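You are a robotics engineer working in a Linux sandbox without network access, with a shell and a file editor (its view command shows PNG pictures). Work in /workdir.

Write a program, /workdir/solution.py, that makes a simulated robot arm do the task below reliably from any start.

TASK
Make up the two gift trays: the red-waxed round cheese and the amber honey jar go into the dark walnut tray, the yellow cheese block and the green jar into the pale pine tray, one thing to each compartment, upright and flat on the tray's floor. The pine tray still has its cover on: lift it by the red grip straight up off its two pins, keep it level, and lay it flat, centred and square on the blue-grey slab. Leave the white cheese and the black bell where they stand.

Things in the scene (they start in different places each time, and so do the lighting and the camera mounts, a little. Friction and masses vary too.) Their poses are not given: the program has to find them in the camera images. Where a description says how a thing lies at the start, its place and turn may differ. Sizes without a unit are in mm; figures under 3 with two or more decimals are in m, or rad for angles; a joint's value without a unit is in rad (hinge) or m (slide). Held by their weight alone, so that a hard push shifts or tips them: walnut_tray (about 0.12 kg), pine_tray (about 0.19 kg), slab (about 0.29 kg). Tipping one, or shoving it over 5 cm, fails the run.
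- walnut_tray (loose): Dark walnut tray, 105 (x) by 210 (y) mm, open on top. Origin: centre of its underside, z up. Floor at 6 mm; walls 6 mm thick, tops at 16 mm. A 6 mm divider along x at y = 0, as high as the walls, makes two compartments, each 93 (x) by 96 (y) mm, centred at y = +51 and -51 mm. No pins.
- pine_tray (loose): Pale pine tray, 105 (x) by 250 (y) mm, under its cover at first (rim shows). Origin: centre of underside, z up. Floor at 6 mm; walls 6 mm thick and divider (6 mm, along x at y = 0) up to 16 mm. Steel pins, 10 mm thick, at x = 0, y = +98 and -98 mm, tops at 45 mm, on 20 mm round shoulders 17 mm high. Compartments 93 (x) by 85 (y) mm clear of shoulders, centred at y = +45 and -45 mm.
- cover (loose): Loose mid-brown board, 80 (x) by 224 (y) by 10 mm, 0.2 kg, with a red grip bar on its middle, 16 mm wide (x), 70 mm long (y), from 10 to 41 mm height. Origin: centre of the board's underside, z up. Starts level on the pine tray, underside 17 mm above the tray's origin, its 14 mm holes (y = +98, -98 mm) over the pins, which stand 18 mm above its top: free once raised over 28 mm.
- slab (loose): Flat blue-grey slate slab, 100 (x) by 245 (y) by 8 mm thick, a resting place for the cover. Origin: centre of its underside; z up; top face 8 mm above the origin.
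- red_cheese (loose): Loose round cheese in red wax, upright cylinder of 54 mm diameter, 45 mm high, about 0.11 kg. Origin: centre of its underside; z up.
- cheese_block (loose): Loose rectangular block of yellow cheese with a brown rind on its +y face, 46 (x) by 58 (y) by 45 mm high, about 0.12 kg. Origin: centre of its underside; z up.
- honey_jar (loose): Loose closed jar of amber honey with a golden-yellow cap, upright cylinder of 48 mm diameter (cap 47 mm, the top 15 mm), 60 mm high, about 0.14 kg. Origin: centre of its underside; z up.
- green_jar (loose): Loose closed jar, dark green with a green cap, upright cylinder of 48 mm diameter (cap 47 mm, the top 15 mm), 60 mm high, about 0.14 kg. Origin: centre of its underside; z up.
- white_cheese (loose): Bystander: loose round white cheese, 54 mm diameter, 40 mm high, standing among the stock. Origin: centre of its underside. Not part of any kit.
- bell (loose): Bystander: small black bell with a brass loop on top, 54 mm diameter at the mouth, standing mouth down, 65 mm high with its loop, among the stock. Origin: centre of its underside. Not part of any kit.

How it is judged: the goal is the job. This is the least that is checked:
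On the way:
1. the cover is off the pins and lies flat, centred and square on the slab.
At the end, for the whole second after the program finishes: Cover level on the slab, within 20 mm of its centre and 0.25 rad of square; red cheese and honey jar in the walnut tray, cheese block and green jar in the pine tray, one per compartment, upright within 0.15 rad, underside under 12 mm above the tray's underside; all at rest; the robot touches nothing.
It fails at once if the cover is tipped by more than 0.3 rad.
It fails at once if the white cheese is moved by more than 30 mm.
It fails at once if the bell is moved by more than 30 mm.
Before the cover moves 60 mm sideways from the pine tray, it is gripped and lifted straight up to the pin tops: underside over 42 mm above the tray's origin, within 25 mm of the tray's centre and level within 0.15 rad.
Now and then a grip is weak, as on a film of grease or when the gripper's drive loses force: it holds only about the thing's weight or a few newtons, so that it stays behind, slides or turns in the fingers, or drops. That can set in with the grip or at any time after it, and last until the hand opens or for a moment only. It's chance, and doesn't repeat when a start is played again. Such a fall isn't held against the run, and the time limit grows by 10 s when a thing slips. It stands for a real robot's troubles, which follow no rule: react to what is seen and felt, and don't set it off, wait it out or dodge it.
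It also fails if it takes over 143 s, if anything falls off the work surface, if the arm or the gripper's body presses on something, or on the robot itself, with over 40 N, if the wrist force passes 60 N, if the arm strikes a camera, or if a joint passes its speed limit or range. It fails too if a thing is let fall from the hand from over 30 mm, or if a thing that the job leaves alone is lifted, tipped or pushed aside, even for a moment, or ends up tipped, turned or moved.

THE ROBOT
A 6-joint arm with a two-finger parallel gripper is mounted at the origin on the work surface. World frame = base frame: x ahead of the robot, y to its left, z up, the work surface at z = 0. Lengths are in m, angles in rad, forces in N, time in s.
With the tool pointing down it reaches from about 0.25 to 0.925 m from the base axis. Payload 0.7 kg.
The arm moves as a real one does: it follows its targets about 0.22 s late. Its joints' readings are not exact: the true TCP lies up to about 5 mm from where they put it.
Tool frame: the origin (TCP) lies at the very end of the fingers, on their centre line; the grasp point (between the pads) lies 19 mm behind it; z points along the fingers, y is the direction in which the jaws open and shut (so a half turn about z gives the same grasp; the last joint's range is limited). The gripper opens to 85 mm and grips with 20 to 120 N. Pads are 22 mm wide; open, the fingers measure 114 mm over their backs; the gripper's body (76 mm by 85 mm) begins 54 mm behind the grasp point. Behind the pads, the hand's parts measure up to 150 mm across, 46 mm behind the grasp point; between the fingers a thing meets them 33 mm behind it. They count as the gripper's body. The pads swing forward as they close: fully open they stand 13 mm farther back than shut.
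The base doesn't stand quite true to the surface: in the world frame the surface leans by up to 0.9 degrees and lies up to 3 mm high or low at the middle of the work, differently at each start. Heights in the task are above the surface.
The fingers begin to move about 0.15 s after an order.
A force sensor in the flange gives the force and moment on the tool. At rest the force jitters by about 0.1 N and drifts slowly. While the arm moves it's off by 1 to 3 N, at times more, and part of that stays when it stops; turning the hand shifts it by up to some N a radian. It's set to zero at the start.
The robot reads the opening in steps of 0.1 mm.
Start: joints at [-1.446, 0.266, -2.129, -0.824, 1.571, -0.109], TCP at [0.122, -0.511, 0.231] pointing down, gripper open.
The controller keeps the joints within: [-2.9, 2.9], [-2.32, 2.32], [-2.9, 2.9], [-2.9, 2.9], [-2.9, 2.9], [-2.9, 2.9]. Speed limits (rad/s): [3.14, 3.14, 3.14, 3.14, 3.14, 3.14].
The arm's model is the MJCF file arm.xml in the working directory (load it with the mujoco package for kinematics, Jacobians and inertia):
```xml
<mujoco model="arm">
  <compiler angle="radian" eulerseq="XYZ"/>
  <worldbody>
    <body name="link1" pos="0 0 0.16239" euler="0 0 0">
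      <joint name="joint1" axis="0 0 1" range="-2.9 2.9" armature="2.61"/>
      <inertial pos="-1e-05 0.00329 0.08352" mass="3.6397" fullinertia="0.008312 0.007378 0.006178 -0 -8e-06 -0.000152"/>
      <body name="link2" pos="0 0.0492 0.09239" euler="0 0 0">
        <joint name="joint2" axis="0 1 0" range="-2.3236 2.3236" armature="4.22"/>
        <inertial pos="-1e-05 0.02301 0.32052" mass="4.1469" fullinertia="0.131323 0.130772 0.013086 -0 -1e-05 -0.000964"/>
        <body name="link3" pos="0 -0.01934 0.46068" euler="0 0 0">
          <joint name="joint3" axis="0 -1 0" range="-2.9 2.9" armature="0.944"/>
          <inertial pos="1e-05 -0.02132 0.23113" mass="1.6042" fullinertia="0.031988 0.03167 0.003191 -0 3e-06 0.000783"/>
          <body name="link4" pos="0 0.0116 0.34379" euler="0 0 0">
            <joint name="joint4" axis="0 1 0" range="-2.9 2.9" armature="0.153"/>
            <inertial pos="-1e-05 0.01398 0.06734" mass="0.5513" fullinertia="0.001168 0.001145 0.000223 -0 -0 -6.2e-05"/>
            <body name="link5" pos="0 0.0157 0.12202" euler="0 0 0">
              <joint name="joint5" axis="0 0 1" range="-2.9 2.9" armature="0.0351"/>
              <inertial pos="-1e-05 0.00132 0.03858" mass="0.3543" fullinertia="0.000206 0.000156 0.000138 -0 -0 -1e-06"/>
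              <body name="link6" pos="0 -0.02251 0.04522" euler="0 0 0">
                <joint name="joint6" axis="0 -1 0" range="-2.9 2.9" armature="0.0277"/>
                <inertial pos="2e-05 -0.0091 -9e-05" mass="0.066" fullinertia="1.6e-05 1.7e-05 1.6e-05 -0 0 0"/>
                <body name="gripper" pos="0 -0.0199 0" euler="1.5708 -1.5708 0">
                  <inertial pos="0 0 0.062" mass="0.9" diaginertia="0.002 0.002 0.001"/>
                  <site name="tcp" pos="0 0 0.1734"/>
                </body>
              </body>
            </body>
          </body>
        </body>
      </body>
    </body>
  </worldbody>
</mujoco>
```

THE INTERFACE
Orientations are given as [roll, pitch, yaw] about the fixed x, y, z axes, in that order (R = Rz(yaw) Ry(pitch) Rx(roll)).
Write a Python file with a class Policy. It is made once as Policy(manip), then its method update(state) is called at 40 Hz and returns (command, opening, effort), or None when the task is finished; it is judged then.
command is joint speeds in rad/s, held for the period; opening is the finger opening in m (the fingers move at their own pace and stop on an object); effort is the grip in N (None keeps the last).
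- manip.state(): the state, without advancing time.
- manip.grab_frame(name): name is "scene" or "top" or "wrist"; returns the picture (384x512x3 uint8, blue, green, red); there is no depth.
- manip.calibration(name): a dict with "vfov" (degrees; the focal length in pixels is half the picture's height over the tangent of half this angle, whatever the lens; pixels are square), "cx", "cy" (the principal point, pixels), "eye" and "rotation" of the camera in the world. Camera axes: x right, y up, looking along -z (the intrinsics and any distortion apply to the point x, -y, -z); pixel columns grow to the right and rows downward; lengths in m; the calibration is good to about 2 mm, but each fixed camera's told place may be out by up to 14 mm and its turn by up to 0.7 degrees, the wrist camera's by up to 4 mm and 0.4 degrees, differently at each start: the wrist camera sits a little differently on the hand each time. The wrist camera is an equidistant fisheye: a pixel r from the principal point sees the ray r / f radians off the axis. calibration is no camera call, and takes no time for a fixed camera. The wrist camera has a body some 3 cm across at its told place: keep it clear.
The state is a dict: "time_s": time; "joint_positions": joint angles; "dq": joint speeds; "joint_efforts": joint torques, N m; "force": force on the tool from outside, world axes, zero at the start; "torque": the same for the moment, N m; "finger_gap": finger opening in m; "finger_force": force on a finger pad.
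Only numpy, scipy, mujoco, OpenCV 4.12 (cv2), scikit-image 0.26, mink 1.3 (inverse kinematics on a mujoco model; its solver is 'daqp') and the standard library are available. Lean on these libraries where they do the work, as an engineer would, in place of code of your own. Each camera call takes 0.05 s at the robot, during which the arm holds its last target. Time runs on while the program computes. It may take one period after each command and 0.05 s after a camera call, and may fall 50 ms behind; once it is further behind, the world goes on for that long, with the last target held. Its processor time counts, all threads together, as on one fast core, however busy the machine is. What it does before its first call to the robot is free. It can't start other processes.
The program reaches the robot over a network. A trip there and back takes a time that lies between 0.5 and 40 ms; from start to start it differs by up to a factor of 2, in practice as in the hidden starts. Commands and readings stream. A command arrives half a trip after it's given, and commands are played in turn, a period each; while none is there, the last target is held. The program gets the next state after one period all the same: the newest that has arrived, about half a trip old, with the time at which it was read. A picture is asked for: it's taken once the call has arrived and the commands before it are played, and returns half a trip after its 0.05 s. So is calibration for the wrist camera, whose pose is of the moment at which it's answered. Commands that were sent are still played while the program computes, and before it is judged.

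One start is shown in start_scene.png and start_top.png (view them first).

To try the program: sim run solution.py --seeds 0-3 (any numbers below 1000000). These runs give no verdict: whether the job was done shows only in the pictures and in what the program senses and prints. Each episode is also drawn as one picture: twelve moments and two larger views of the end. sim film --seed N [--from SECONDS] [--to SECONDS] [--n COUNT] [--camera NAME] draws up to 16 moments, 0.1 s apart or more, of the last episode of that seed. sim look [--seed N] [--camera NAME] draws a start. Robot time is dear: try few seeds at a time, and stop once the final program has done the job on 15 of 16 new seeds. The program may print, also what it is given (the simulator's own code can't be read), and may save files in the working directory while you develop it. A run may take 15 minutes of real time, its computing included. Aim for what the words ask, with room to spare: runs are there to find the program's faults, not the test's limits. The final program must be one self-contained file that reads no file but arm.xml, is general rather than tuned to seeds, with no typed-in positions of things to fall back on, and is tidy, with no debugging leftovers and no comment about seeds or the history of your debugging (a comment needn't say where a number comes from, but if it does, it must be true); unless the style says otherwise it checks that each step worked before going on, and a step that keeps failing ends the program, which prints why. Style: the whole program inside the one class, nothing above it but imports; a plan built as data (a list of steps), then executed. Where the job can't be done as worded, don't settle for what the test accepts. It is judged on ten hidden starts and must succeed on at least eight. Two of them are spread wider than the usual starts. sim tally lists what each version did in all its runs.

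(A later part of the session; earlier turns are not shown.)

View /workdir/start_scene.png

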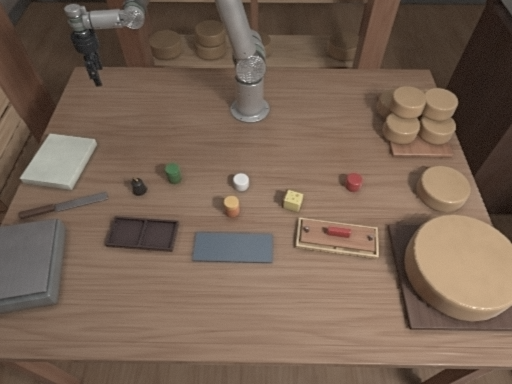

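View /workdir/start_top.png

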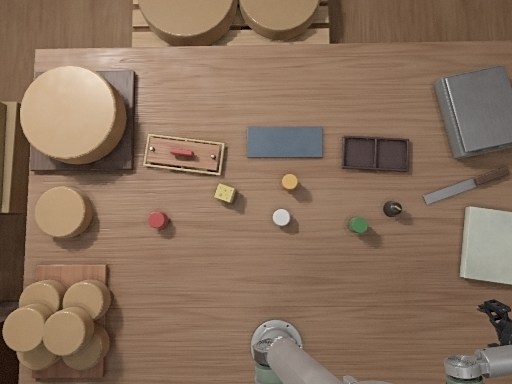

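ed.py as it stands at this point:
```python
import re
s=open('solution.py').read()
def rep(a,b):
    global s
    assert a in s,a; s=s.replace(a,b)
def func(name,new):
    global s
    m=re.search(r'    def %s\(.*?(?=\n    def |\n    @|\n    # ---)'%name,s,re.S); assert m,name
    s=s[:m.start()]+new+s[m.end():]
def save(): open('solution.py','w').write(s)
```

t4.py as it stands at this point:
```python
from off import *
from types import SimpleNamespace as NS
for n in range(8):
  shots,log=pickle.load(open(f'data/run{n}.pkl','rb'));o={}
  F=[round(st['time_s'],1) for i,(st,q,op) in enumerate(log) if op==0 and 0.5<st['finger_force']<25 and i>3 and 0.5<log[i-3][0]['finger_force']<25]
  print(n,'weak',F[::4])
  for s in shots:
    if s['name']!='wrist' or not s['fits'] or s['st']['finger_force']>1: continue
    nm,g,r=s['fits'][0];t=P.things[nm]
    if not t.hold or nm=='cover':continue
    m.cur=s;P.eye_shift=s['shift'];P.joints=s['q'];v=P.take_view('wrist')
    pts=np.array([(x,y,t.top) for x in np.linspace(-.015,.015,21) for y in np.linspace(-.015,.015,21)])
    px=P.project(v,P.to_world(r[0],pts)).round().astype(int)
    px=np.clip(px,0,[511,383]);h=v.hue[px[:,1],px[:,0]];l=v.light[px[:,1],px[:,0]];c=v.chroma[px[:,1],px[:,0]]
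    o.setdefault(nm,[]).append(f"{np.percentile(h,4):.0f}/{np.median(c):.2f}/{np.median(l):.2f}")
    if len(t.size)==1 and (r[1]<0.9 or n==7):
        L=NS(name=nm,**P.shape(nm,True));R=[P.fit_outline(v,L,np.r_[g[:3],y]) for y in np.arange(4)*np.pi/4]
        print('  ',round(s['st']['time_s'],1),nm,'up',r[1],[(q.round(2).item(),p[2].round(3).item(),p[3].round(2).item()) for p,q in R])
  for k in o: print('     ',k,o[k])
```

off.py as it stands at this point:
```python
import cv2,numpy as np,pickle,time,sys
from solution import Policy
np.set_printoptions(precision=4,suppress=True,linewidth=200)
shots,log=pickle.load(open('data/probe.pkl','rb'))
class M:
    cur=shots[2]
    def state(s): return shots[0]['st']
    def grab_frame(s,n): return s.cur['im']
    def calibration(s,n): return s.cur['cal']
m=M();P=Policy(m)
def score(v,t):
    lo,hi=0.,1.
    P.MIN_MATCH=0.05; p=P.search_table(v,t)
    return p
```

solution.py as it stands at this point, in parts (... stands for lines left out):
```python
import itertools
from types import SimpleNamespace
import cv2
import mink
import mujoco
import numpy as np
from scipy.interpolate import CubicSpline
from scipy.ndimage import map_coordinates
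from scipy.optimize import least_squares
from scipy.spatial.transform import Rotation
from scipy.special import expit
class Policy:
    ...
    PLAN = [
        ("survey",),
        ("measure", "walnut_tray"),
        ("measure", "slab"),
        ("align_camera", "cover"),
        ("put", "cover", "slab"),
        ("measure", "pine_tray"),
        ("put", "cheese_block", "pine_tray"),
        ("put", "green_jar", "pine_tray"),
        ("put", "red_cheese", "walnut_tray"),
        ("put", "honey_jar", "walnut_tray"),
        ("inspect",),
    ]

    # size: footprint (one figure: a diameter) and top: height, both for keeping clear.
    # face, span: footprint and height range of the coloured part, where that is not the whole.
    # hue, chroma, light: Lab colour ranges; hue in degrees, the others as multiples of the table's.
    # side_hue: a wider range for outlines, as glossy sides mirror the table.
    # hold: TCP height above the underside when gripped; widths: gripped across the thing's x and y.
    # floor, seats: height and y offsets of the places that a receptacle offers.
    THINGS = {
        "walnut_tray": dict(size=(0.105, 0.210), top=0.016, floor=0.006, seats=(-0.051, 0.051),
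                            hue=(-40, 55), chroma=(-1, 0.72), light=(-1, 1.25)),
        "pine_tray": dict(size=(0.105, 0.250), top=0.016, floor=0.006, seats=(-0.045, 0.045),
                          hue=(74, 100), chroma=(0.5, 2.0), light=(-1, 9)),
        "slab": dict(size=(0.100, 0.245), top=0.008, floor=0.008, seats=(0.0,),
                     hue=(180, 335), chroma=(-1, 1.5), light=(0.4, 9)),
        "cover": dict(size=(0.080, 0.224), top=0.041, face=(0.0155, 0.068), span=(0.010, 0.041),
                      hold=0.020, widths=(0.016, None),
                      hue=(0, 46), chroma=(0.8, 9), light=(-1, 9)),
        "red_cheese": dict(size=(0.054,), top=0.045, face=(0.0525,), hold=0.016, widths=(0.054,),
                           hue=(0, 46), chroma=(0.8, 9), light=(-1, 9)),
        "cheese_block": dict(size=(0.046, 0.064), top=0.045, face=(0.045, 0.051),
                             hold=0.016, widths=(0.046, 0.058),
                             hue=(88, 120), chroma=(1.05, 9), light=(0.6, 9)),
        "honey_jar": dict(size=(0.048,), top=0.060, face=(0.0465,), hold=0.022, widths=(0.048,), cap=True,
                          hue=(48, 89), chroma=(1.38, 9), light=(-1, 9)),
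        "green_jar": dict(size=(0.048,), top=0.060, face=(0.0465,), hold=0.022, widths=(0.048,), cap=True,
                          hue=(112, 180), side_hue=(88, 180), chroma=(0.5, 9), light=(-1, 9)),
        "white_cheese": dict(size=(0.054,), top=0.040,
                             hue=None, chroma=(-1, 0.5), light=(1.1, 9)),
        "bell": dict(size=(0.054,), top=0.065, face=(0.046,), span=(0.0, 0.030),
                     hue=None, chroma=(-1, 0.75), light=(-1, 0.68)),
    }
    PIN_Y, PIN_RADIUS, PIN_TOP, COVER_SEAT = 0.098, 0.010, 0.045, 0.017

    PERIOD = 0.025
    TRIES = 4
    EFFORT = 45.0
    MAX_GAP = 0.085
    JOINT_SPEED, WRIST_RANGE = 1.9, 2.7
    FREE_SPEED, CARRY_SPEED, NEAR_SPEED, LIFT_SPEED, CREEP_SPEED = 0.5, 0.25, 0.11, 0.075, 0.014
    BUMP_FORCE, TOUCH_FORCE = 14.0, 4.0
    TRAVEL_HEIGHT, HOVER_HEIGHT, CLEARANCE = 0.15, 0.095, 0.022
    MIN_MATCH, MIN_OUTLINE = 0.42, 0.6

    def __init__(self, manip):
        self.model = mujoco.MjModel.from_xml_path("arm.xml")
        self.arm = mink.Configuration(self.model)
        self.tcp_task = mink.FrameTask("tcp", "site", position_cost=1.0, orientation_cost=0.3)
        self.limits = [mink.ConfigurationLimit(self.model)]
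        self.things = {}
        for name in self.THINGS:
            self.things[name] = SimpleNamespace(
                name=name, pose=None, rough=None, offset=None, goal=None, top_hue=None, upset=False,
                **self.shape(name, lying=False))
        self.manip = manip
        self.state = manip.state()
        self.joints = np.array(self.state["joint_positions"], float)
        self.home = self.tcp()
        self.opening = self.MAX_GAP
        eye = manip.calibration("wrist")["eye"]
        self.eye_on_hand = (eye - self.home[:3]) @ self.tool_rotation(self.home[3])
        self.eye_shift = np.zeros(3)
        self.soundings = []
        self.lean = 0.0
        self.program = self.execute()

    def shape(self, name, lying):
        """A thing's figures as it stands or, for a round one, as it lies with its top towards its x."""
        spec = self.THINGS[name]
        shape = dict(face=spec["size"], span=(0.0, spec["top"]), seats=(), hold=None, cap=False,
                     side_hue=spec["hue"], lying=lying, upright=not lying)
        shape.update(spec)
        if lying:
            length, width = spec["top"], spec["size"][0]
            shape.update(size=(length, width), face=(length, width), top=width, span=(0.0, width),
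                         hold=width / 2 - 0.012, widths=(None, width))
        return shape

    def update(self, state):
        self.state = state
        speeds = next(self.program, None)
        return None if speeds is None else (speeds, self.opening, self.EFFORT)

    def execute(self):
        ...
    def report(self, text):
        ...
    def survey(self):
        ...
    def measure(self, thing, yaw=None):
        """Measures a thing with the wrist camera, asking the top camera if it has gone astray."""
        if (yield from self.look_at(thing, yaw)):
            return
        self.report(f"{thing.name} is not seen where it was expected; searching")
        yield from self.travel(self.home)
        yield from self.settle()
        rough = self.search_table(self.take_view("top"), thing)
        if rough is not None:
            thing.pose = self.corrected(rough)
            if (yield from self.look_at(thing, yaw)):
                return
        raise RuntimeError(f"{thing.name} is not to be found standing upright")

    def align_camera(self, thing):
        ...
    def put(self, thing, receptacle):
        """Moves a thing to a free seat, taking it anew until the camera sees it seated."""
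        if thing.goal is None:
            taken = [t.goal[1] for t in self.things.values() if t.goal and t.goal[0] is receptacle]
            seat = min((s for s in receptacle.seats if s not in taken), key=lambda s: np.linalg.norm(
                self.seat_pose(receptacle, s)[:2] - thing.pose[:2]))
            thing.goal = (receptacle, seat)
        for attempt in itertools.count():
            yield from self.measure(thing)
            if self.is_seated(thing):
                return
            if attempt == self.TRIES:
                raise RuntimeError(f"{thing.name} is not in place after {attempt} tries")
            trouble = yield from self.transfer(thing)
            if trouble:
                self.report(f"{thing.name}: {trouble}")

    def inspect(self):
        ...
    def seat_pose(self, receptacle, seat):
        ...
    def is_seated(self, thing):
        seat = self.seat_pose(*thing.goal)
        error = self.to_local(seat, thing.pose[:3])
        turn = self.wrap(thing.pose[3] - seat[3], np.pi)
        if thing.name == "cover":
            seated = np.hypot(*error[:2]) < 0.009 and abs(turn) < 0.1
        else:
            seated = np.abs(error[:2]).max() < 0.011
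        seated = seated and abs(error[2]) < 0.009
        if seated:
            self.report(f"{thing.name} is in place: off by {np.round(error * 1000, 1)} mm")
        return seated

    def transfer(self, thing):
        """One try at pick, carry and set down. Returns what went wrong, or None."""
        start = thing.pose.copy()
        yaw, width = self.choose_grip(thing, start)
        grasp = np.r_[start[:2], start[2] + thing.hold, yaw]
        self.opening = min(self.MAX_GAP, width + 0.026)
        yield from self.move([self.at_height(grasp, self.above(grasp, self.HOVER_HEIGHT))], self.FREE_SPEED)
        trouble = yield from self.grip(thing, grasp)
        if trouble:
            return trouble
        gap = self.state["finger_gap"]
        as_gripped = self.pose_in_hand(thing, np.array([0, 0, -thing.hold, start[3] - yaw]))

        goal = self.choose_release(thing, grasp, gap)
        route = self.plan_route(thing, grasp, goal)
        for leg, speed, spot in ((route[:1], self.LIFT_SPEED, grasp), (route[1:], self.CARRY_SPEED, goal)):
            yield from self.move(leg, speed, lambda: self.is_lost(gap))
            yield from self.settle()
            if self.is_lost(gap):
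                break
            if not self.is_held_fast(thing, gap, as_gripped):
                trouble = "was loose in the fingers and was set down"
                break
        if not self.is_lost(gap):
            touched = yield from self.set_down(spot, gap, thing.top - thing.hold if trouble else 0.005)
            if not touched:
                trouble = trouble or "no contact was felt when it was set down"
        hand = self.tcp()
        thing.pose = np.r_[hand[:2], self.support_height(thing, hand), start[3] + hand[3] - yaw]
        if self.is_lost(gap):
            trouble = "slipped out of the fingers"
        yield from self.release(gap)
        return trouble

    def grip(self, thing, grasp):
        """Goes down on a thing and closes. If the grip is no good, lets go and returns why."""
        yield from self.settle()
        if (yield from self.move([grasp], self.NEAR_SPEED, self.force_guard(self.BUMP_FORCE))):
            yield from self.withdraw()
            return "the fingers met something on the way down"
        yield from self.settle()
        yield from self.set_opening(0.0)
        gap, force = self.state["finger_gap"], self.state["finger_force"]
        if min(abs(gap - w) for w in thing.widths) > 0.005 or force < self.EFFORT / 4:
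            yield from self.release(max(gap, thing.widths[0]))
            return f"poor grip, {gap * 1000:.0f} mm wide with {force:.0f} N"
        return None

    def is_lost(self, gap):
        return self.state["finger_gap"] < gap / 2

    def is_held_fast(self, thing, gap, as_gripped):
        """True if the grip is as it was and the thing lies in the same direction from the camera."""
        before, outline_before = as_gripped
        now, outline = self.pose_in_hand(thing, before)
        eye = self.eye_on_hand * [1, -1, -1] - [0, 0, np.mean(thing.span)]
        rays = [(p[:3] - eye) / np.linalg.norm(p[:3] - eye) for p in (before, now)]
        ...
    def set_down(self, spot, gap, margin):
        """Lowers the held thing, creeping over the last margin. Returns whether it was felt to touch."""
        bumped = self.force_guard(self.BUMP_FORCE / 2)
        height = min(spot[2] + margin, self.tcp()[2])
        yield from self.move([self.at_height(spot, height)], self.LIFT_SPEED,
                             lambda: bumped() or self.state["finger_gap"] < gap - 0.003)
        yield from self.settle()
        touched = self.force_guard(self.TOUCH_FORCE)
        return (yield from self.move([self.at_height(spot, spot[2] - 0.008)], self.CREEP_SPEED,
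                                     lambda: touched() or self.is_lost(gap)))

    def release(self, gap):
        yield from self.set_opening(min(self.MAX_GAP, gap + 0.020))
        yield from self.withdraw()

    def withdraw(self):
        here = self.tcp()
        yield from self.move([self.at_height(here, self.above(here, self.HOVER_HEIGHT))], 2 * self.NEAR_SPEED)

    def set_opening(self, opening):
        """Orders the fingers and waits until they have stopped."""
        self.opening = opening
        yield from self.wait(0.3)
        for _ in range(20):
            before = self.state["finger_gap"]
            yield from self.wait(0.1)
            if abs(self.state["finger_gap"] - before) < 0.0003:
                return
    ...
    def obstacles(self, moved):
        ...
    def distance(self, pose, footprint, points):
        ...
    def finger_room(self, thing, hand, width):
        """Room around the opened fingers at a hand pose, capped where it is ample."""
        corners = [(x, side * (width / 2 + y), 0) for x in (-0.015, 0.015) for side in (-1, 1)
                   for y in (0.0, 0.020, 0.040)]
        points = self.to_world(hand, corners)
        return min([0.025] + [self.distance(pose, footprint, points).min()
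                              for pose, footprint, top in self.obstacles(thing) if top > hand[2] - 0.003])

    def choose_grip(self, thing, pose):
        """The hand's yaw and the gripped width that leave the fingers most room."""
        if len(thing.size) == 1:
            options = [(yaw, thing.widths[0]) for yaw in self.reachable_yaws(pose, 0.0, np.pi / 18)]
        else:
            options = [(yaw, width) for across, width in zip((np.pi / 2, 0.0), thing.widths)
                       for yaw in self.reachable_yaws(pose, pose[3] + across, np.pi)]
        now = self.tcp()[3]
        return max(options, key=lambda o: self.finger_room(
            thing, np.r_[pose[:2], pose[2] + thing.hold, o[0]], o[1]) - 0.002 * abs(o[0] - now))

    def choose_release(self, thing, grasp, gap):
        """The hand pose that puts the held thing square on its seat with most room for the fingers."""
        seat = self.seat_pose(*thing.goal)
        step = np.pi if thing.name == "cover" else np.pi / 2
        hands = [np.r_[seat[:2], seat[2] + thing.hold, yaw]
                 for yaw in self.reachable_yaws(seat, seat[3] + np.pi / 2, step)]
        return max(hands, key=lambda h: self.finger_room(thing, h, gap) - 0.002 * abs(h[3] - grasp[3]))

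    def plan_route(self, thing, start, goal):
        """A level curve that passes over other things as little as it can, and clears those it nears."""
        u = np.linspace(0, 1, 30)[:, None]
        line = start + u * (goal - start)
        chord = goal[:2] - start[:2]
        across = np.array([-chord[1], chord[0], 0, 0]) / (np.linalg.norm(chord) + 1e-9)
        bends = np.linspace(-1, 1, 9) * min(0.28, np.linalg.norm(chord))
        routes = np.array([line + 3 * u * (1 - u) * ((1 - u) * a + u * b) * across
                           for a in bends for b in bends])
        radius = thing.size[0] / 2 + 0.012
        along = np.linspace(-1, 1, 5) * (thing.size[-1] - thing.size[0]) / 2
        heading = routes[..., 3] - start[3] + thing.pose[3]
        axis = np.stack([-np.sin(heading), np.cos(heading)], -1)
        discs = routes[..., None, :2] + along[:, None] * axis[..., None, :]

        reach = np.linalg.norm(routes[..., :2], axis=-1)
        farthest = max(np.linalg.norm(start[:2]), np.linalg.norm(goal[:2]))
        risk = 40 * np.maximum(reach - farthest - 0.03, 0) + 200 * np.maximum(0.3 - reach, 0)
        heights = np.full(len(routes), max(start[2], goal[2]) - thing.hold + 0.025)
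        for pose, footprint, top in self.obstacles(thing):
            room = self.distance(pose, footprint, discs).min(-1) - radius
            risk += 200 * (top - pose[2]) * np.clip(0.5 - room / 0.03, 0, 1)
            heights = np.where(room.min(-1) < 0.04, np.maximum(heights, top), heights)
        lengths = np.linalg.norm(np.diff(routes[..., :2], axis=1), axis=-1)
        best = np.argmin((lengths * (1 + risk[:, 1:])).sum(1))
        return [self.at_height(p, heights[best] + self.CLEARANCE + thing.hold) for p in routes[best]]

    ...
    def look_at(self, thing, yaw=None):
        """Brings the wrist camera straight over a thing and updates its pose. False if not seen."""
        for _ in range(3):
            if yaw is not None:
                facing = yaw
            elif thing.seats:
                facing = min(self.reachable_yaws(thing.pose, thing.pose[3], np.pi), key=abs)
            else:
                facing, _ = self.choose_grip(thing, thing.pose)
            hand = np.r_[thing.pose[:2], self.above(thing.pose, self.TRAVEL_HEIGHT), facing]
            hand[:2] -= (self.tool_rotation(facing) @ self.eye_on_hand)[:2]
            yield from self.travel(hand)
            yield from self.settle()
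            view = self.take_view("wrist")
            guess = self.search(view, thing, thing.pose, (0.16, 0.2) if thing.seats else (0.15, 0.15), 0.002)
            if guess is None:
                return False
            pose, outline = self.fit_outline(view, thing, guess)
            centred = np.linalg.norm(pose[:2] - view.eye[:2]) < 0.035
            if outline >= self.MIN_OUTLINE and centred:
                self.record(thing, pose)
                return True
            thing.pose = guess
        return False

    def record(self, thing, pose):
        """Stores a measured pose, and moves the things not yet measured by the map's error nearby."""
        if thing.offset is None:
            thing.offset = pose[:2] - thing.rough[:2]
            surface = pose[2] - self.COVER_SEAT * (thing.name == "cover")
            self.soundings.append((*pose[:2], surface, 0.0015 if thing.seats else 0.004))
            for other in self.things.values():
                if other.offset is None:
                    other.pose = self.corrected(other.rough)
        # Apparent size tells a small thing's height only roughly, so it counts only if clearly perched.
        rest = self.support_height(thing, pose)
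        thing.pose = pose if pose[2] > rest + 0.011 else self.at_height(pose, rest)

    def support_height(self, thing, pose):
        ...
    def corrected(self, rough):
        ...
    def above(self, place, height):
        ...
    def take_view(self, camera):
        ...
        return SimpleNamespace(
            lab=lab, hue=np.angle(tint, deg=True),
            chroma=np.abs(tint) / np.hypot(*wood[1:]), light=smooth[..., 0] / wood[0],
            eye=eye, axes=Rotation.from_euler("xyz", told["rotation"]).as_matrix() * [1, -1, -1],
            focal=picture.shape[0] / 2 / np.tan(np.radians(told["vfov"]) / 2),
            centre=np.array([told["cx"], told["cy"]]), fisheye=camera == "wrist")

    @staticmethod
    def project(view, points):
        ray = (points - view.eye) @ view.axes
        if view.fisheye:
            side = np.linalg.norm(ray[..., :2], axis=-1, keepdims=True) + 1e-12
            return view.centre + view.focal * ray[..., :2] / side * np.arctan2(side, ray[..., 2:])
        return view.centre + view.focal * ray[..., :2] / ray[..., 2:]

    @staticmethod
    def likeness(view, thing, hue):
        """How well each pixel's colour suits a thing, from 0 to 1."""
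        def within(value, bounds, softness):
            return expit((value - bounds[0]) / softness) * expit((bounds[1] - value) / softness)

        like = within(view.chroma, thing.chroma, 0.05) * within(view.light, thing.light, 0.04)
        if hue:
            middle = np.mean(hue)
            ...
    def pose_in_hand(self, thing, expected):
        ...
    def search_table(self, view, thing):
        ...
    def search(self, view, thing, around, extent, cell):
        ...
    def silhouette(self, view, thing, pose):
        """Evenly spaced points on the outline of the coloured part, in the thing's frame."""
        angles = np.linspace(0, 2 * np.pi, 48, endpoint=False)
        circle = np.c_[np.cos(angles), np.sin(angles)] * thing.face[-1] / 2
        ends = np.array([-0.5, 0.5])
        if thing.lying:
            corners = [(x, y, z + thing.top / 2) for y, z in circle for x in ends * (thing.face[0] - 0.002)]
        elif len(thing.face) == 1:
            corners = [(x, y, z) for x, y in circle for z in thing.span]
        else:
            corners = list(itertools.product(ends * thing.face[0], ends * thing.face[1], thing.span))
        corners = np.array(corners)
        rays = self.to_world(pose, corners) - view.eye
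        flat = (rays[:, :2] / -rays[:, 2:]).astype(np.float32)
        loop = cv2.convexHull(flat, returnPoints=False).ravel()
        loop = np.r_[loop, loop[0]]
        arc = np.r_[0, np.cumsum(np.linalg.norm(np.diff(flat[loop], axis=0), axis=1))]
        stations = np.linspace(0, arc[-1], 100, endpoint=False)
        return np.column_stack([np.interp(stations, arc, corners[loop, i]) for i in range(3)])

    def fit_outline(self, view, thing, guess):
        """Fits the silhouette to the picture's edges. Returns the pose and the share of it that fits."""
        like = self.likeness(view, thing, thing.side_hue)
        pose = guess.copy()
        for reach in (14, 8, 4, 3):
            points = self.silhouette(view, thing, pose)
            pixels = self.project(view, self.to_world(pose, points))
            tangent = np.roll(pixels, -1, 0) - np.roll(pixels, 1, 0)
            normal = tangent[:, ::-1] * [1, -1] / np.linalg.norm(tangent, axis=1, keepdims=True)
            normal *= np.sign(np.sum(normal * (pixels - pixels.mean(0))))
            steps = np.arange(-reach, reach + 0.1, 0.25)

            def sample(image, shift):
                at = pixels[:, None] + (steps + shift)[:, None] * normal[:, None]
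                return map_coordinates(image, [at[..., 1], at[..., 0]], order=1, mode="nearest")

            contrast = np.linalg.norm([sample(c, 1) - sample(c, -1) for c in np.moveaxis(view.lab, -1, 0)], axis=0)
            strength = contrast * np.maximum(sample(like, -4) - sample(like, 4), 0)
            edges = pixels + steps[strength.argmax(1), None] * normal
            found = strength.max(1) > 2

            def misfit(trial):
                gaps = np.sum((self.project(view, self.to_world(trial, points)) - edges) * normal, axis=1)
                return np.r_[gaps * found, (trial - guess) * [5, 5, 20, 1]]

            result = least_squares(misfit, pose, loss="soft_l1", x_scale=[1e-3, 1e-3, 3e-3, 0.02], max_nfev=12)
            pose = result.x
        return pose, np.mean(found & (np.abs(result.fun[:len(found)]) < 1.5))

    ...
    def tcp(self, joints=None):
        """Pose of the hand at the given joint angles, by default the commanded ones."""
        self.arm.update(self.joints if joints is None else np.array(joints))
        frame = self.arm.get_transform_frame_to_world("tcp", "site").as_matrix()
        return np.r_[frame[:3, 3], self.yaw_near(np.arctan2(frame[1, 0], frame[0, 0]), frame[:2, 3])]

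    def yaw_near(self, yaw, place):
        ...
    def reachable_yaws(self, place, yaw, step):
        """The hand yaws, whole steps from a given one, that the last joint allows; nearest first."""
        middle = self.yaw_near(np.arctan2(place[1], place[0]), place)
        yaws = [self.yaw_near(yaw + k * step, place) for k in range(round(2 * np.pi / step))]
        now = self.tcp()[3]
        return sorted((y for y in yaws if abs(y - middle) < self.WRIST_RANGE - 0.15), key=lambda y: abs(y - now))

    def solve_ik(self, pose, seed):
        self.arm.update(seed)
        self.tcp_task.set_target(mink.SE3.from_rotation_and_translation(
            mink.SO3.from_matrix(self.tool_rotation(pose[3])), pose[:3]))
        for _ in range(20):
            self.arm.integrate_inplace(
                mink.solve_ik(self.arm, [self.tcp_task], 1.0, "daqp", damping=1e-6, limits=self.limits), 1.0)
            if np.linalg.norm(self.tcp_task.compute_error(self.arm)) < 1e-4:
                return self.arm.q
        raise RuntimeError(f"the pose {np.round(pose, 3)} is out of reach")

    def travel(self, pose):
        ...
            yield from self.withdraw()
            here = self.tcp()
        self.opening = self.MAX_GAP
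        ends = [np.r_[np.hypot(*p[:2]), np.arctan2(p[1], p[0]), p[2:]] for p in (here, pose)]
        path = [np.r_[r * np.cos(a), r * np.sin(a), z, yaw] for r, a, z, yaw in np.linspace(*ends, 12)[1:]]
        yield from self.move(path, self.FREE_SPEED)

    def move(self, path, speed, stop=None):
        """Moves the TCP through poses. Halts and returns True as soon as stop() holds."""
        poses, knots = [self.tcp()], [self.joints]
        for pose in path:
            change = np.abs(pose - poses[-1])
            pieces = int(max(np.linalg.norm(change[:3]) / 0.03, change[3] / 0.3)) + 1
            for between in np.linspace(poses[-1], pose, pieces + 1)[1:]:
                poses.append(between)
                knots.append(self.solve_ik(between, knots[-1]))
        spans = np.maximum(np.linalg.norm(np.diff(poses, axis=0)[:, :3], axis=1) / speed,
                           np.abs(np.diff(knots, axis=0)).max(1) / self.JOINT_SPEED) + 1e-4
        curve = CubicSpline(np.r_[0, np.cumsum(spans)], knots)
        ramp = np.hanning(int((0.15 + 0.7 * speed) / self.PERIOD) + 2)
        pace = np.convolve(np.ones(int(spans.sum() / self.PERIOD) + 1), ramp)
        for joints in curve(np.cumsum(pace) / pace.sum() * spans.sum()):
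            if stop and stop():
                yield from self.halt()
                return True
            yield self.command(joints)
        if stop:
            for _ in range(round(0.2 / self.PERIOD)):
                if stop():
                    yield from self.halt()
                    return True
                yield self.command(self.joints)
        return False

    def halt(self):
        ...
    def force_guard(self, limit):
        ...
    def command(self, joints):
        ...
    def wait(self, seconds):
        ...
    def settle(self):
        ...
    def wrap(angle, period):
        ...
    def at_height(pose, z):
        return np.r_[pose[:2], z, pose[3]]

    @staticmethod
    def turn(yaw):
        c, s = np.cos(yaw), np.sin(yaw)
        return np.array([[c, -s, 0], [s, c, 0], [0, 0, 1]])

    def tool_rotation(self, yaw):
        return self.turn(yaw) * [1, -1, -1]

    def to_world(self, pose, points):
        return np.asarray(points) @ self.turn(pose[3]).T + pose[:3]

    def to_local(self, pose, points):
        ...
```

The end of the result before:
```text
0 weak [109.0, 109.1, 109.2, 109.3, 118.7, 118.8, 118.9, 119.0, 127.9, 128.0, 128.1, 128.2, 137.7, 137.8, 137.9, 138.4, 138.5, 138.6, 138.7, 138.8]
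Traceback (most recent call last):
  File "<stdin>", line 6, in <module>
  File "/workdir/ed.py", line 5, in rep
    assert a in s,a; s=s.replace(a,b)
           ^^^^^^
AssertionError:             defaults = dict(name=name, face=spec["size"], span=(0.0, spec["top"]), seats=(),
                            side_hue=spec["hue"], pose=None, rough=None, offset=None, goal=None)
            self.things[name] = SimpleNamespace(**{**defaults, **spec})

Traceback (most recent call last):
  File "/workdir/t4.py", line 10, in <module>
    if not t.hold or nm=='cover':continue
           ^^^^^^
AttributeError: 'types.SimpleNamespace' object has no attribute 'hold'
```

```bash
cd /workdir; grep -n -A3 "defaults = " solution.py; python3 - <<'E'
import ed,re
from ed import *
rep("hold=0.020, widths=(0.016,),","hold=0.020, widths=(0.016, None),")
rep('face=(0.0465,), hold=0.022, widths=(0.048,),','face=(0.0465,), hold=0.022, widths=(0.048,), cap=True,')
rep("    # hold: TCP height above the underside when gripped; widths: across the thing's x and y.","    # hold: TCP height above the underside when gripped; widths: gripped across the thing's x and y.")
rep(re.search(r"            defaults = .*?\*\*spec\}\)\n",ed.s,re.S).group(0),"""            self.things[name] = SimpleNamespace(
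                name=name, pose=None, rough=None, offset=None, goal=None, top_hue=None, upset=False,
                **self.shape(name, lying=False))
""")
rep("for name, spec in self.THINGS.items():","for name in self.THINGS:")
rep("        self.soundings = []\n","        self.soundings = []\n        self.lean = 0.0\n")
rep("    def update(self, state):",'''    def shape(self, name, lying):
        """A thing's figures as it stands or, for a round one, as it lies with its top towards its x."""
        spec = self.THINGS[name]
        shape = dict(face=spec["size"], span=(0.0, spec["top"]), seats=(), hold=None, cap=False,
                     side_hue=spec["hue"], lying=lying, upright=not lying)
        shape.update(spec)
        if lying:
            length, width = spec["top"], spec["size"][0]
            shape.update(size=(length, width), face=(length, width), top=width, span=(0.0, width),
                         hold=width / 2 - 0.012, widths=(None, width))
        return shape

    def update(self, state):''')
rep("""        if len(thing.face) == 1:
            angles = np.linspace(0, 2 * np.pi, 48, endpoint=False)
            rim = np.c_[np.cos(angles), np.sin(angles)] * thing.face[0] / 2
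        else:
            rim = np.array(list(itertools.product((-0.5, 0.5), repeat=2))) * thing.face
        corners = np.array([(x, y, z) for x, y in rim for z in thing.span])
""","""        angles = np.linspace(0, 2 * np.pi, 48, endpoint=False)
        circle = np.c_[np.cos(angles), np.sin(angles)] * thing.face[-1] / 2
        ends = np.array([-0.5, 0.5])
        if thing.lying:
            corners = [(x, y, z + thing.top / 2) for y, z in circle for x in ends * (thing.face[0] - 0.002)]
        elif len(thing.face) == 1:
            corners = [(x, y, z) for x, y in circle for z in thing.span]
        else:
            corners = list(itertools.product(ends * thing.face[0], ends * thing.face[1], thing.span))
        corners = np.array(corners)
""")
save()
E
python3 t4.py
```

```text
86:            defaults = dict(name=name, face=spec["size"], span=(0.0, spec["top"]),
87-                            seats=(),
88-                            side_hue=spec["hue"], pose=None, rough=None, offset=None, goal=None)
89-            self.things[name] = SimpleNamespace(**{**defaults, **spec})
0 weak [109.0, 109.1, 109.2, 109.3, 118.7, 118.8, 118.9, 119.0, 127.9, 128.0, 128.1, 128.2, 137.7, 137.8, 137.9, 138.4, 138.5, 138.6, 138.7, 138.8]
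   57.3 red_cheese up 0.87 [(0.31, -0.012, 0.01), (0.34, -0.013, 0.77), (0.31, -0.01, 1.63), (0.3, -0.008, 2.34)]
      cheese_block ['81/1.70/1.49', '80/1.70/1.46', '80/1.75/1.45', '80/1.75/1.46']
      green_jar ['141/1.52/1.01', '141/1.51/0.99', '141/1.52/0.98']
      red_cheese ['28/2.02/0.90', '27/2.21/0.97', '27/2.18/0.98']
      honey_jar ['79/1.88/1.36', '79/2.05/1.52', '79/2.06/1.54']
1 weak []
      cheese_block ['81/1.69/1.47', '81/1.72/1.47', '81/1.73/1.47']
      green_jar ['142/1.65/1.03', '141/1.61/1.00', '141/1.60/1.00']
      red_cheese ['28/2.07/0.92', '27/2.15/0.95', '27/2.13/0.94']
      honey_jar ['79/1.83/1.34', '79/1.92/1.37', '79/1.92/1.38']
2 weak []
      cheese_block ['81/1.79/1.50', '81/1.77/1.45', '81/1.76/1.46']
      green_jar ['138/1.59/1.04', '137/1.46/1.02', '136/1.44/1.02']
      red_cheese ['27/1.87/0.94', '27/2.14/0.99', '27/2.10/0.99']
      honey_jar ['77/1.71/1.30', '78/1.87/1.36', '78/1.86/1.36']
3 weak []
      cheese_block ['81/1.78/1.46', '81/1.75/1.35', '81/1.74/1.34']
      green_jar ['141/1.52/0.97', '141/1.37/0.81', '141/1.37/0.81']
      red_cheese ['27/2.07/0.93', '27/2.21/0.94', '27/2.16/0.92']
      honey_jar ['79/1.96/1.33', '79/1.97/1.31', '79/1.98/1.31']
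4 weak []
      cheese_block ['81/1.88/1.40', '80/1.75/1.36', '81/1.75/1.36']
      green_jar ['140/1.49/0.93', '140/1.49/0.92', '139/1.48/0.95', '139/1.45/0.93']
      red_cheese ['27/2.09/0.90', '26/2.06/0.94', '26/2.05/0.93']
      honey_jar ['76/1.82/1.15', '78/1.98/1.31', '78/1.98/1.31']
5 weak [45.6]
   48.2 green_jar up 0.29 [(0.12, 0.04, -0.33), (0.27, -0.105, 1.33), (0.34, -0.051, 0.26), (0.11, 0.027, 2.57)]
   73.2 red_cheese up 0.74 [(0.66, -0.017, -0.02), (0.63, 0.008, 1.33), (0.87, 0.003, 1.48), (0.3, 0.001, 2.67)]
   78.4 red_cheese up 0.55 [(0.12, -0.003, -0.04), (0.73, 0.015, 1.38), (0.89, 0.007, 1.5), (0.36, 0.006, 2.71)]
   79.4 red_cheese up 0.69 [(0.26, -0.002, 0.05), (0.75, 0.014, 1.39), (0.88, 0.007, 1.49), (0.33, 0.007, 2.72)]
   84.8 red_cheese up 0.32 [(0.15, -0.002, -0.01), (0.78, 0.017, 1.39), (0.85, 0.009, 1.49), (0.31, 0.009, 2.72)]
   85.5 red_cheese up 0.7 [(0.29, 0.0, 0.05), (0.66, 0.019, 1.35), (0.88, 0.009, 1.49), (0.31, 0.008, 2.73)]
   91.1 red_cheese up 0.34 [(0.05, -0.003, 0.0), (0.46, 0.014, 1.23), (0.89, 0.007, 1.53), (0.13, -0.02, 2.37)]
   91.8 red_cheese up 0.75 [(0.15, -0.004, -0.09), (0.53, 0.011, 1.28), (0.9, 0.006, 1.53), (0.25, -0.008, 2.53)]
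      cheese_block ['81/1.82/1.45', '81/1.83/1.46']
      green_jar ['141/1.58/0.94', '76/1.32/0.92', '133/1.19/0.87', '133/1.29/0.91', '134/1.25/0.86']
      red_cheese ['28/2.09/0.89', '27/2.46/0.98', '27/2.36/0.85', '27/2.32/0.83', '27/2.33/0.82', '27/2.31/0.83', '28/2.43/0.97', '28/2.44/0.97']
6 weak [26.3, 26.4, 26.5, 26.6, 26.7, 26.8]
   70.6 red_cheese up 0.88 [(0.35, -0.006, 0.01), (0.33, -0.004, 0.77), (0.31, -0.006, 1.64), (0.38, -0.005, 2.26)]
   79.0 red_cheese up 0.47 [(0.95, -0.004, -0.02), (0.4, 0.007, 1.13), (0.37, 0.009, 1.54), (0.58, 0.011, 2.87)]
   80.3 red_cheese up 0.71 [(0.88, -0.002, -0.02), (0.29, -0.007, 1.08), (0.15, -0.009, 1.5), (0.29, -0.026, 2.59)]
   86.1 red_cheese up 0.7 [(0.9, -0.002, -0.17), (0.33, -0.005, 1.22), (0.39, -0.01, 1.55), (0.88, -0.001, 2.96)]
   91.5 red_cheese up 0.41 [(0.91, -0.002, -0.18), (0.34, -0.004, 1.21), (0.36, -0.011, 1.53), (0.87, -0.002, 2.95)]
   92.3 red_cheese up 0.63 [(0.92, -0.002, -0.18), (0.36, -0.004, 1.2), (0.37, -0.012, 1.54), (0.88, -0.001, 2.96)]
   97.6 red_cheese up 0.72 [(0.93, -0.001, -0.18), (0.32, -0.005, 1.21), (0.33, -0.01, 1.52), (0.9, -0.001, 2.95)]
      cheese_block ['80/1.74/1.48', '80/1.78/1.52']
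      green_jar ['141/1.43/0.96', '140/1.46/1.09']
      red_cheese ['27/2.10/1.02', '27/2.13/0.98', '27/2.24/0.97', '27/2.26/0.96', '27/2.26/0.97', '27/2.26/0.96', '27/2.26/0.97']
7 weak []
   42.9 green_jar up 1.0 [(0.38, -0.06, 0.03), (0.38, -0.058, 0.83), (0.4, -0.06, 1.6), (0.34, -0.061, 2.3)]
   51.6 green_jar up 0.81 [(0.45, -0.031, 0.16), (0.43, -0.027, 0.82), (0.34, -0.065, 1.38), (0.33, -0.055, 2.41)]
   52.9 green_jar up 1.0 [(0.36, -0.061, -0.03), (0.38, -0.06, 0.8), (0.28, -0.06, 1.54), (0.38, -0.062, 2.3)]
   66.0 green_jar up 1.0 [(0.26, -0.058, 0.03), (0.34, -0.059, 0.75), (0.29, -0.057, 1.55), (0.27, -0.059, 2.37)]
   67.5 red_cheese up 0.93 [(0.29, -0.013, -0.0), (0.3, -0.013, 0.79), (0.33, -0.016, 1.55), (0.31, -0.015, 2.34)]
   77.9 red_cheese up 0.89 [(0.43, -0.013, -0.03), (0.33, -0.008, 0.86), (0.38, 0.01, 1.53), (0.31, -0.006, 2.4)]
   79.1 red_cheese up 0.92 [(0.33, -0.008, -0.11), (0.36, -0.01, 0.78), (0.39, -0.006, 1.58), (0.32, -0.008, 2.37)]
   90.8 red_cheese up 0.98 [(0.28, 0.001, -0.0), (0.25, 0.001, 0.79), (0.3, 0.002, 1.59), (0.28, 0.002, 2.33)]
   93.1 honey_jar up 1.0 [(0.32, -0.067, 0.01), (0.31, -0.068, 0.76), (0.35, -0.07, 1.57), (0.33, -0.07, 2.4)]
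   104.5 honey_jar up 0.93 [(0.32, -0.049, 0.04), (0.41, -0.032, 0.87), (0.35, -0.034, 1.32), (0.35, -0.057, 2.42)]
   105.7 honey_jar up 1.0 [(0.34, -0.062, 0.04), (0.31, -0.063, 0.74), (0.37, -0.063, 1.48), (0.33, -0.062, 2.41)]
   117.1 honey_jar up 1.0 [(0.35, -0.046, -0.01), (0.33, -0.045, 0.77), (0.32, -0.047, 1.55), (0.34, -0.046, 2.39)]
   118.3 red_cheese up 0.96 [(0.3, 0.0, 0.03), (0.32, -0.001, 0.78), (0.28, 0.001, 1.6), (0.3, 0.0, 2.34)]
   121.1 green_jar up 1.0 [(0.29, -0.06, 0.02), (0.3, -0.059, 0.75), (0.3, -0.059, 1.54), (0.31, -0.058, 2.36)]
   125.0 honey_jar up 1.0 [(0.32, -0.045, 0.06), (0.33, -0.045, 0.76), (0.32, -0.047, 1.58), (0.33, -0.046, 2.37)]
      cheese_block ['82/1.72/1.43', '82/1.80/1.38', '82/1.80/1.39']
      green_jar ['142/1.60/1.01', '141/1.46/1.02', '142/1.60/1.01', '142/1.59/0.97', '142/1.60/0.97']
      red_cheese ['28/2.05/0.86', '27/1.99/0.89', '27/2.02/0.90', '27/2.11/0.90', '27/2.11/0.90']
      honey_jar ['80/1.88/1.29', '81/2.02/1.35', '80/2.03/1.34', '81/1.93/1.35', '81/1.92/1.36']
```

```bash
cd /workdir; python3 - <<'E'
from ed import *
rep("""    MIN_MATCH, MIN_OUTLINE""","""    TURNING_LEAN = 1.15
    MIN_MATCH, MIN_OUTLINE""")
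rep("JOINT_SPEED, WRIST_RANGE = 1.9, 2.7","JOINT_SPEED, WRIST_RANGE = 1.9, 2.7")
rep("abs(y - middle) < self.WRIST_RANGE - 0.15","abs(y - middle) < self.WRIST_RANGE")
rep("TRIES = 4","TRIES = 5")
rep("""            if trouble:
                self.report(f"{thing.name}: {trouble}")""","""            if trouble:
                thing.upset = True
                self.report(f"{thing.name}: {trouble}")""")
rep("seated = seated and abs(error[2]) < 0.009","seated = seated and thing.upright and abs(error[2]) < 0.009")
rep("{np.round(error * 1000, 1)} mm","{np.hypot(*error[:2]) * 1000:.0f} mm")
rep("is in place: off by {np.hypot(*error[:2]) * 1000:.0f} mm","is in place, {np.hypot(*error[:2]) * 1000:.0f} mm off centre")
func('transfer','''    def transfer(self, thing):
        """One try at pick, carry and set down. Returns what was amiss, or None.

        A thing that is not upright goes to a free spot instead of its seat, and is turned over there.
        """
        start = thing.pose.copy()
        yaw, width = self.choose_grip(thing, start)
        grasp = np.r_[start[:2], start[2] + thing.hold, yaw]
        trouble = yield from self.grip(thing, grasp, width)
        if trouble:
            return trouble
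        gap = self.state["finger_gap"]
        as_gripped = self.pose_in_hand(thing, np.array([0, 0, -thing.hold, start[3] - yaw]))
        goal = self.choose_release(thing, grasp, gap) if thing.upright else self.choose_free_spot(thing, grasp)
        route = self.plan_route(thing, grasp, goal)

        spot = grasp
        yield from self.move(route[:1], self.LIFT_SPEED, self.is_weak)
        fast = yield from self.check_hold(thing, gap, as_gripped)
        if fast:
            spot = goal
            yield from self.move(route[1:], self.CARRY_SPEED, lambda: self.is_lost(gap))
            fast = yield from self.check_hold(thing, gap, as_gripped)

        if not fast:
            trouble = "was loose in the fingers and was set down"
            yield from self.set_down(spot, gap, thing.top - thing.hold)
        elif not thing.upright:
            trouble = "was not upright and was turned"
            yield from self.turn_over(thing, spot, gap, faces_top=not thing.lying or not thing.cap
                                      or np.cos(yaw - start[3]) > 0)
        elif not (yield from self.set_down(spot, gap, 0.015 if thing.upset else 0.005)):
            trouble = "no contact was felt when it was set down"
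        if self.is_lost(gap):
            trouble = "slipped out of the fingers"
        hand = self.tcp()
        thing.pose = np.r_[hand[:2], self.support_height(thing, hand), start[3] + hand[3] - yaw]
        yield from self.release(gap)
        return trouble
''')
rep("""    def grip(self, thing, grasp):
        \"\"\"Goes down on a thing and closes. If the grip is no good, lets go and returns why.\"\"\"
""","""    def grip(self, thing, grasp, width):
        \"\"\"Goes down on a thing and closes. If the grip is no good, lets go and returns why.\"\"\"
        self.opening = min(self.MAX_GAP, width + 0.026)
        yield from self.move([self.at_height(grasp, self.above(grasp, self.HOVER_HEIGHT))], self.FREE_SPEED)
""")
rep("""        if min(abs(gap - w) for w in thing.widths) > 0.005 or force < self.EFFORT / 4:
            yield from self.release(max(gap, thing.widths[0]))""","""        if abs(gap - width) > 0.005 or self.is_weak():
            yield from self.release(max(gap, width))""")
rep("""    def is_lost(self, gap):""","""    def is_weak(self):
        return self.state["finger_force"] < self.EFFORT / 4

    def is_lost(self, gap):""")
func('is_held_fast','''    def check_hold(self, thing, gap, as_gripped):
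        """True if the grip is as it was and the thing lies in the same direction from the camera."""
        yield from self.settle()
        if self.is_weak() or abs(self.state["finger_gap"] - gap) > 0.002:
            return False
        before, outline_before = as_gripped
        now, outline = self.pose_in_hand(thing, before)
        eye = self.eye_on_hand * [1, -1, -1] - [0, 0, np.mean(thing.span)]
        rays = [(p[:3] - eye) / np.linalg.norm(p[:3] - eye) for p in (before, now)]
        return np.linalg.norm(rays[0] - rays[1]) < 0.022 and outline > outline_before / 2.5
''')
rep('''    def release(self, gap):''','''    def turn_over(self, thing, spot, gap, faces_top):
        """Leans the hand so far that the thing, set down on its edge, completes a quarter turn itself.

        If the camera side of the hand is not at the thing's top end, it is only laid down the other way round.
        """
        if faces_top:
            yield from self.move([self.tcp()], self.CARRY_SPEED, lean=self.TURNING_LEAN)
            yield from self.settle()
            edge = thing.size[0] / 2 * np.sin(self.lean) + thing.hold * np.cos(self.lean)
            spot = self.at_height(spot, spot[2] - thing.hold + edge)
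        yield from self.set_down(spot, gap, 0.015)

    def release(self, gap):''')
func('release','''    def release(self, gap):
        yield from self.set_opening(self.MAX_GAP if self.lean else min(self.MAX_GAP, gap + 0.020))
        if self.lean:
            here = self.tcp()
            back = self.tool_rotation(here[3], self.lean) @ [0, 0, -0.07]
            yield from self.move([here + np.r_[back, 0]], self.NEAR_SPEED)
        yield from self.withdraw()
''')
func('withdraw','''    def withdraw(self):
        """Rises clear of everything and points the hand straight down."""
        here = self.tcp()
        clear = self.at_height(here, max(here[2], self.above(here, self.HOVER_HEIGHT)))
        yield from self.move([clear], self.CARRY_SPEED)
        if self.lean:
            yield from self.move([clear], self.CARRY_SPEED, lean=0.0)
''')
rep("""        bumped = self.force_guard(self.BUMP_FORCE / 2)
""","""        if self.is_lost(gap):
            return False
        bumped = self.force_guard(self.BUMP_FORCE / 2)
""")
func('choose_grip','''    def choose_grip(self, thing, pose):
        """The hand's yaw and the gripped width that leave the fingers most room."""
        if len(thing.size) == 1:
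            options = [(yaw, thing.widths[0]) for yaw in self.reachable_yaws(pose, 0.0, np.pi / 18)]
        else:
            options = [(yaw, width) for across, width in zip((np.pi / 2, 0.0), thing.widths) if width
                       for yaw in self.reachable_yaws(pose, pose[3] + across, np.pi)]
        if not thing.upright:
            widest = max(width for _, width in options)
            options = [o for o in options if o[1] == widest]
        if thing.lying and thing.cap:
            options = [max(options, key=lambda o: np.cos(o[0] - pose[3]))]
        now = self.tcp()[3]
        return max(options, key=lambda o: self.finger_room(
            thing, np.r_[pose[:2], pose[2] + thing.hold, o[0]], o[1]) - 0.002 * abs(o[0] - now))
''')
rep('''    def plan_route(self''','''    def choose_free_spot(self, thing, grasp):
        """A hand pose over bare table near the base, with room for the hand to lean over sideways."""
        def merit(hand):
            swept = self.to_world(hand, [(x, 0, 0) for x in (0.0, -0.06, -0.12)])
            room = min(self.distance(pose, footprint, swept).min() for pose, footprint, _ in self.obstacles(thing))
            return min(room, 0.12) - 0.05 * np.linalg.norm(hand[:2] - grasp[:2]) - 0.003 * abs(hand[3] - grasp[3])

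        places = itertools.product(np.linspace(0.3, 0.55, 6), np.linspace(-0.5, 0.5, 11), (-np.pi / 2, np.pi / 2))
        hand = max((np.r_[r * np.cos(a), r * np.sin(a), 0, a + side] for r, a, side in places), key=merit)
        return self.at_height(hand, self.above(hand, thing.hold))

    def plan_route(self''')
rep("radius = thing.size[0] / 2 + 0.012","radius = (max(thing.size) if thing.lying else thing.size[0]) / 2 + 0.012")
rep("- thing.hold + 0.025)","- thing.hold + 0.022)")
rep("room.min(-1) < 0.04,","room.min(-1) < 0.012,")
rep("""            pose, outline = self.fit_outline(view, thing, guess)
            centred = np.linalg.norm(pose[:2] - view.eye[:2]) < 0.035
            if outline >= self.MIN_OUTLINE and centred:
                self.record(thing, pose)
                return True
""","""            if np.linalg.norm(guess[:2] - view.eye[:2]) < 0.035:
                pose, outline = self.fit_stance(view, thing, guess)
                if outline >= self.MIN_OUTLINE:
                    self.record(thing, pose)
                    return True
""")
rep('''    def record(self''','''    def fit_stance(self, view, thing, guess):
        """Fits the outline and, once a thing has been upset, finds out which way up it is."""
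        vars(thing).update(self.shape(thing.name, lying=False))
        pose, outline = self.fit_outline(view, thing, guess)
        if thing.upset and len(thing.size) == 1 and outline < 0.9:
            fallen = SimpleNamespace(**self.shape(thing.name, lying=True))
            fits = [self.fit_outline(view, fallen, np.r_[guess[:3], yaw]) for yaw in np.arange(6) * np.pi / 6]
            best = max(fits, key=lambda fit: fit[1])
            if best[1] > outline:
                vars(thing).update(vars(fallen))
                pose, outline = best
                ends = [self.face_hue(view, thing, pose, x, 0.004) for x in (0.022, -0.022)]
                pose[3] += np.pi * np.argmin(np.abs(np.array(ends) - thing.top_hue))
                return pose, outline
        # A jar's base lacks the cap's hue, and the block's other faces lack the hue of its holes.
        hue = self.face_hue(view, thing, pose, 0.0, 0.015)
        if not thing.upset:
            thing.top_hue = hue
        thing.upright = thing.name == "cover" or abs(hue - thing.top_hue) < 5
        return pose, outline

    def face_hue(self, view, thing, pose, x, half):
        """The low end of the hues in a square patch on a thing's upper side."""
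        grid = np.linspace(-half, half, 21)
        pixels = self.project(view, self.to_world(pose, list(itertools.product(grid + x, grid, [thing.top]))))
        return np.percentile(map_coordinates(view.hue, pixels.T[::-1], order=0, mode="nearest"), 4)

    def record(self''')
rep("is not to be found standing upright","is not to be found, or not in a stance that is known")
rep("np.arctan2(frame[1, 0], frame[0, 0]), frame[:2, 3]","np.arctan2(frame[0, 1], -frame[1, 1]), frame[:2, 3]")
rep("def solve_ik(self, pose, seed):","def solve_ik(self, pose, lean, seed):")
rep("self.tool_rotation(pose[3])), pose[:3]","self.tool_rotation(pose[3], lean)), pose[:3]")
rep('''    def tool_rotation(self, yaw):
        return self.turn(yaw) * [1, -1, -1]''','''    @staticmethod
    def tool_rotation(yaw, lean=0.0):
        """The hand pointing down, then leaned about the jaws' axis so that the camera rises."""
        return Rotation.from_euler("ZXY", [yaw, np.pi, lean]).as_matrix()''')
rep('''    def move(self, path, speed, stop=None):
        """Moves the TCP through poses. Halts and returns True as soon as stop() holds."""
        poses, knots = [self.tcp()], [self.joints]
        for pose in path:
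            change = np.abs(pose - poses[-1])
            pieces = int(max(np.linalg.norm(change[:3]) / 0.03, change[3] / 0.3)) + 1
            for between in np.linspace(poses[-1], pose, pieces + 1)[1:]:
                poses.append(between)
                knots.append(self.solve_ik(between, knots[-1]))
        spans = np.maximum(np.linalg.norm(np.diff(poses, axis=0)[:, :3], axis=1) / speed,
                           np.abs(np.diff(knots, axis=0)).max(1) / self.JOINT_SPEED) + 1e-4
''','''    def move(self, path, speed, stop=None, lean=None):
        """Moves the TCP through poses, to a new lean if given. Halts and returns True once stop() holds."""
        poses, knots = [np.r_[self.tcp(), self.lean]], [self.joints]
        if lean is not None:
            self.lean = lean
        for pose in path:
            pose = np.r_[pose, self.lean]
            change = np.abs(pose - poses[-1])
            pieces = int(max(np.linalg.norm(change[:3]) / 0.03, change[3] / 0.3, change[4] / 0.1)) + 1
            for between in np.linspace(poses[-1], pose, pieces + 1)[1:]:
                poses.append(between)
                knots.append(self.solve_ik(between[:4], between[4], knots[-1]))
        steps = np.abs(np.diff(poses, axis=0))
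        spans = 1e-4 + np.max([np.linalg.norm(steps[:, :3], axis=1) / speed, steps[:, 4] / self.LEAN_SPEED,
                               np.abs(np.diff(knots, axis=0)).max(1) / self.JOINT_SPEED], axis=0)
''')
rep("JOINT_SPEED, WRIST_RANGE = 1.9, 2.7","JOINT_SPEED, LEAN_SPEED, WRIST_RANGE = 1.9, 0.9, 2.7")
save()
w=open('wrap.txt').read()
import re
w=re.sub(r"    def is_held_fast.*?return r\n","",w,flags=re.S,count=1)
w=w.replace("def fit_outline(s","def fit_stance(s").replace("Base.fit_outline(","Base.fit_stance(").replace('q={r[1]:.2f} was','q={r[1]:.2f} ly={thing.lying} up={thing.upright} was').replace("if s.state['finger_force']<1: s.report","if thing.upset: s.report")
open('wrap.txt','w').write(w)
E
cat > t5.py <<'E'
from off import *
import mujoco
print(P.tool_rotation(0.3),P.turn(.3)*[1,-1,-1],P.tool_rotation(0,1.15),P.tcp())
for r in (.3,.4,.55):
  for side in (-1,1):
    pose=np.array([r,0,.07,side*np.pi/2]);P.lean=0
    P.joints=np.array([-0.11,0.44,-2.3,-1.17,1.57,-side*1.5]);list(P.move([pose],.3));list(P.move([pose],.3,lean=1.15));list(P.move([P.at_height(pose,.025)],.3))
    P.arm.update(P.joints);print(r,side,P.joints,P.tcp(),P.arm.data.xpos[4:8].round(2).tolist())
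E
python3 t5.py
```

```text
[[ 0.9553  0.2955  0.    ]
 [ 0.2955 -0.9553 -0.    ]
 [ 0.      0.     -1.    ]] [[ 0.9553  0.2955 -0.    ]
 [ 0.2955 -0.9553 -0.    ]
 [ 0.     -0.     -1.    ]] [[ 0.4085  0.      0.9128]
 [ 0.     -1.     -0.    ]
 [ 0.9128  0.     -0.4085]] [ 0.1216 -0.5104  0.2308 -1.337 ]
Traceback (most recent call last):
  File "/workdir/t5.py", line 7, in <module>
    P.joints=np.array([-0.11,0.44,-2.3,-1.17,1.57,-side*1.5]);list(P.move([pose],.3));list(P.move([pose],.3,lean=1.15));list(P.move([P.at_height(pose,.025)],.3))
                                                              ~~~~^^^^^^^^^^^^^^^^^^^
  File "/workdir/solution.py", line 697, in move
    knots.append(self.solve_ik(between[:4], between[4], knots[-1]))
                 ~~~~~~~~~~~~~^^^^^^^^^^^^^^^^^^^^^^^^^^^^^^^^^^^^
  File "/workdir/solution.py", line 673, in solve_ik
    raise RuntimeError(f"the pose {np.round(pose, 3)} is out of reach")
RuntimeError: the pose [ 0.3    0.     0.07  -1.571] is out of reach
```

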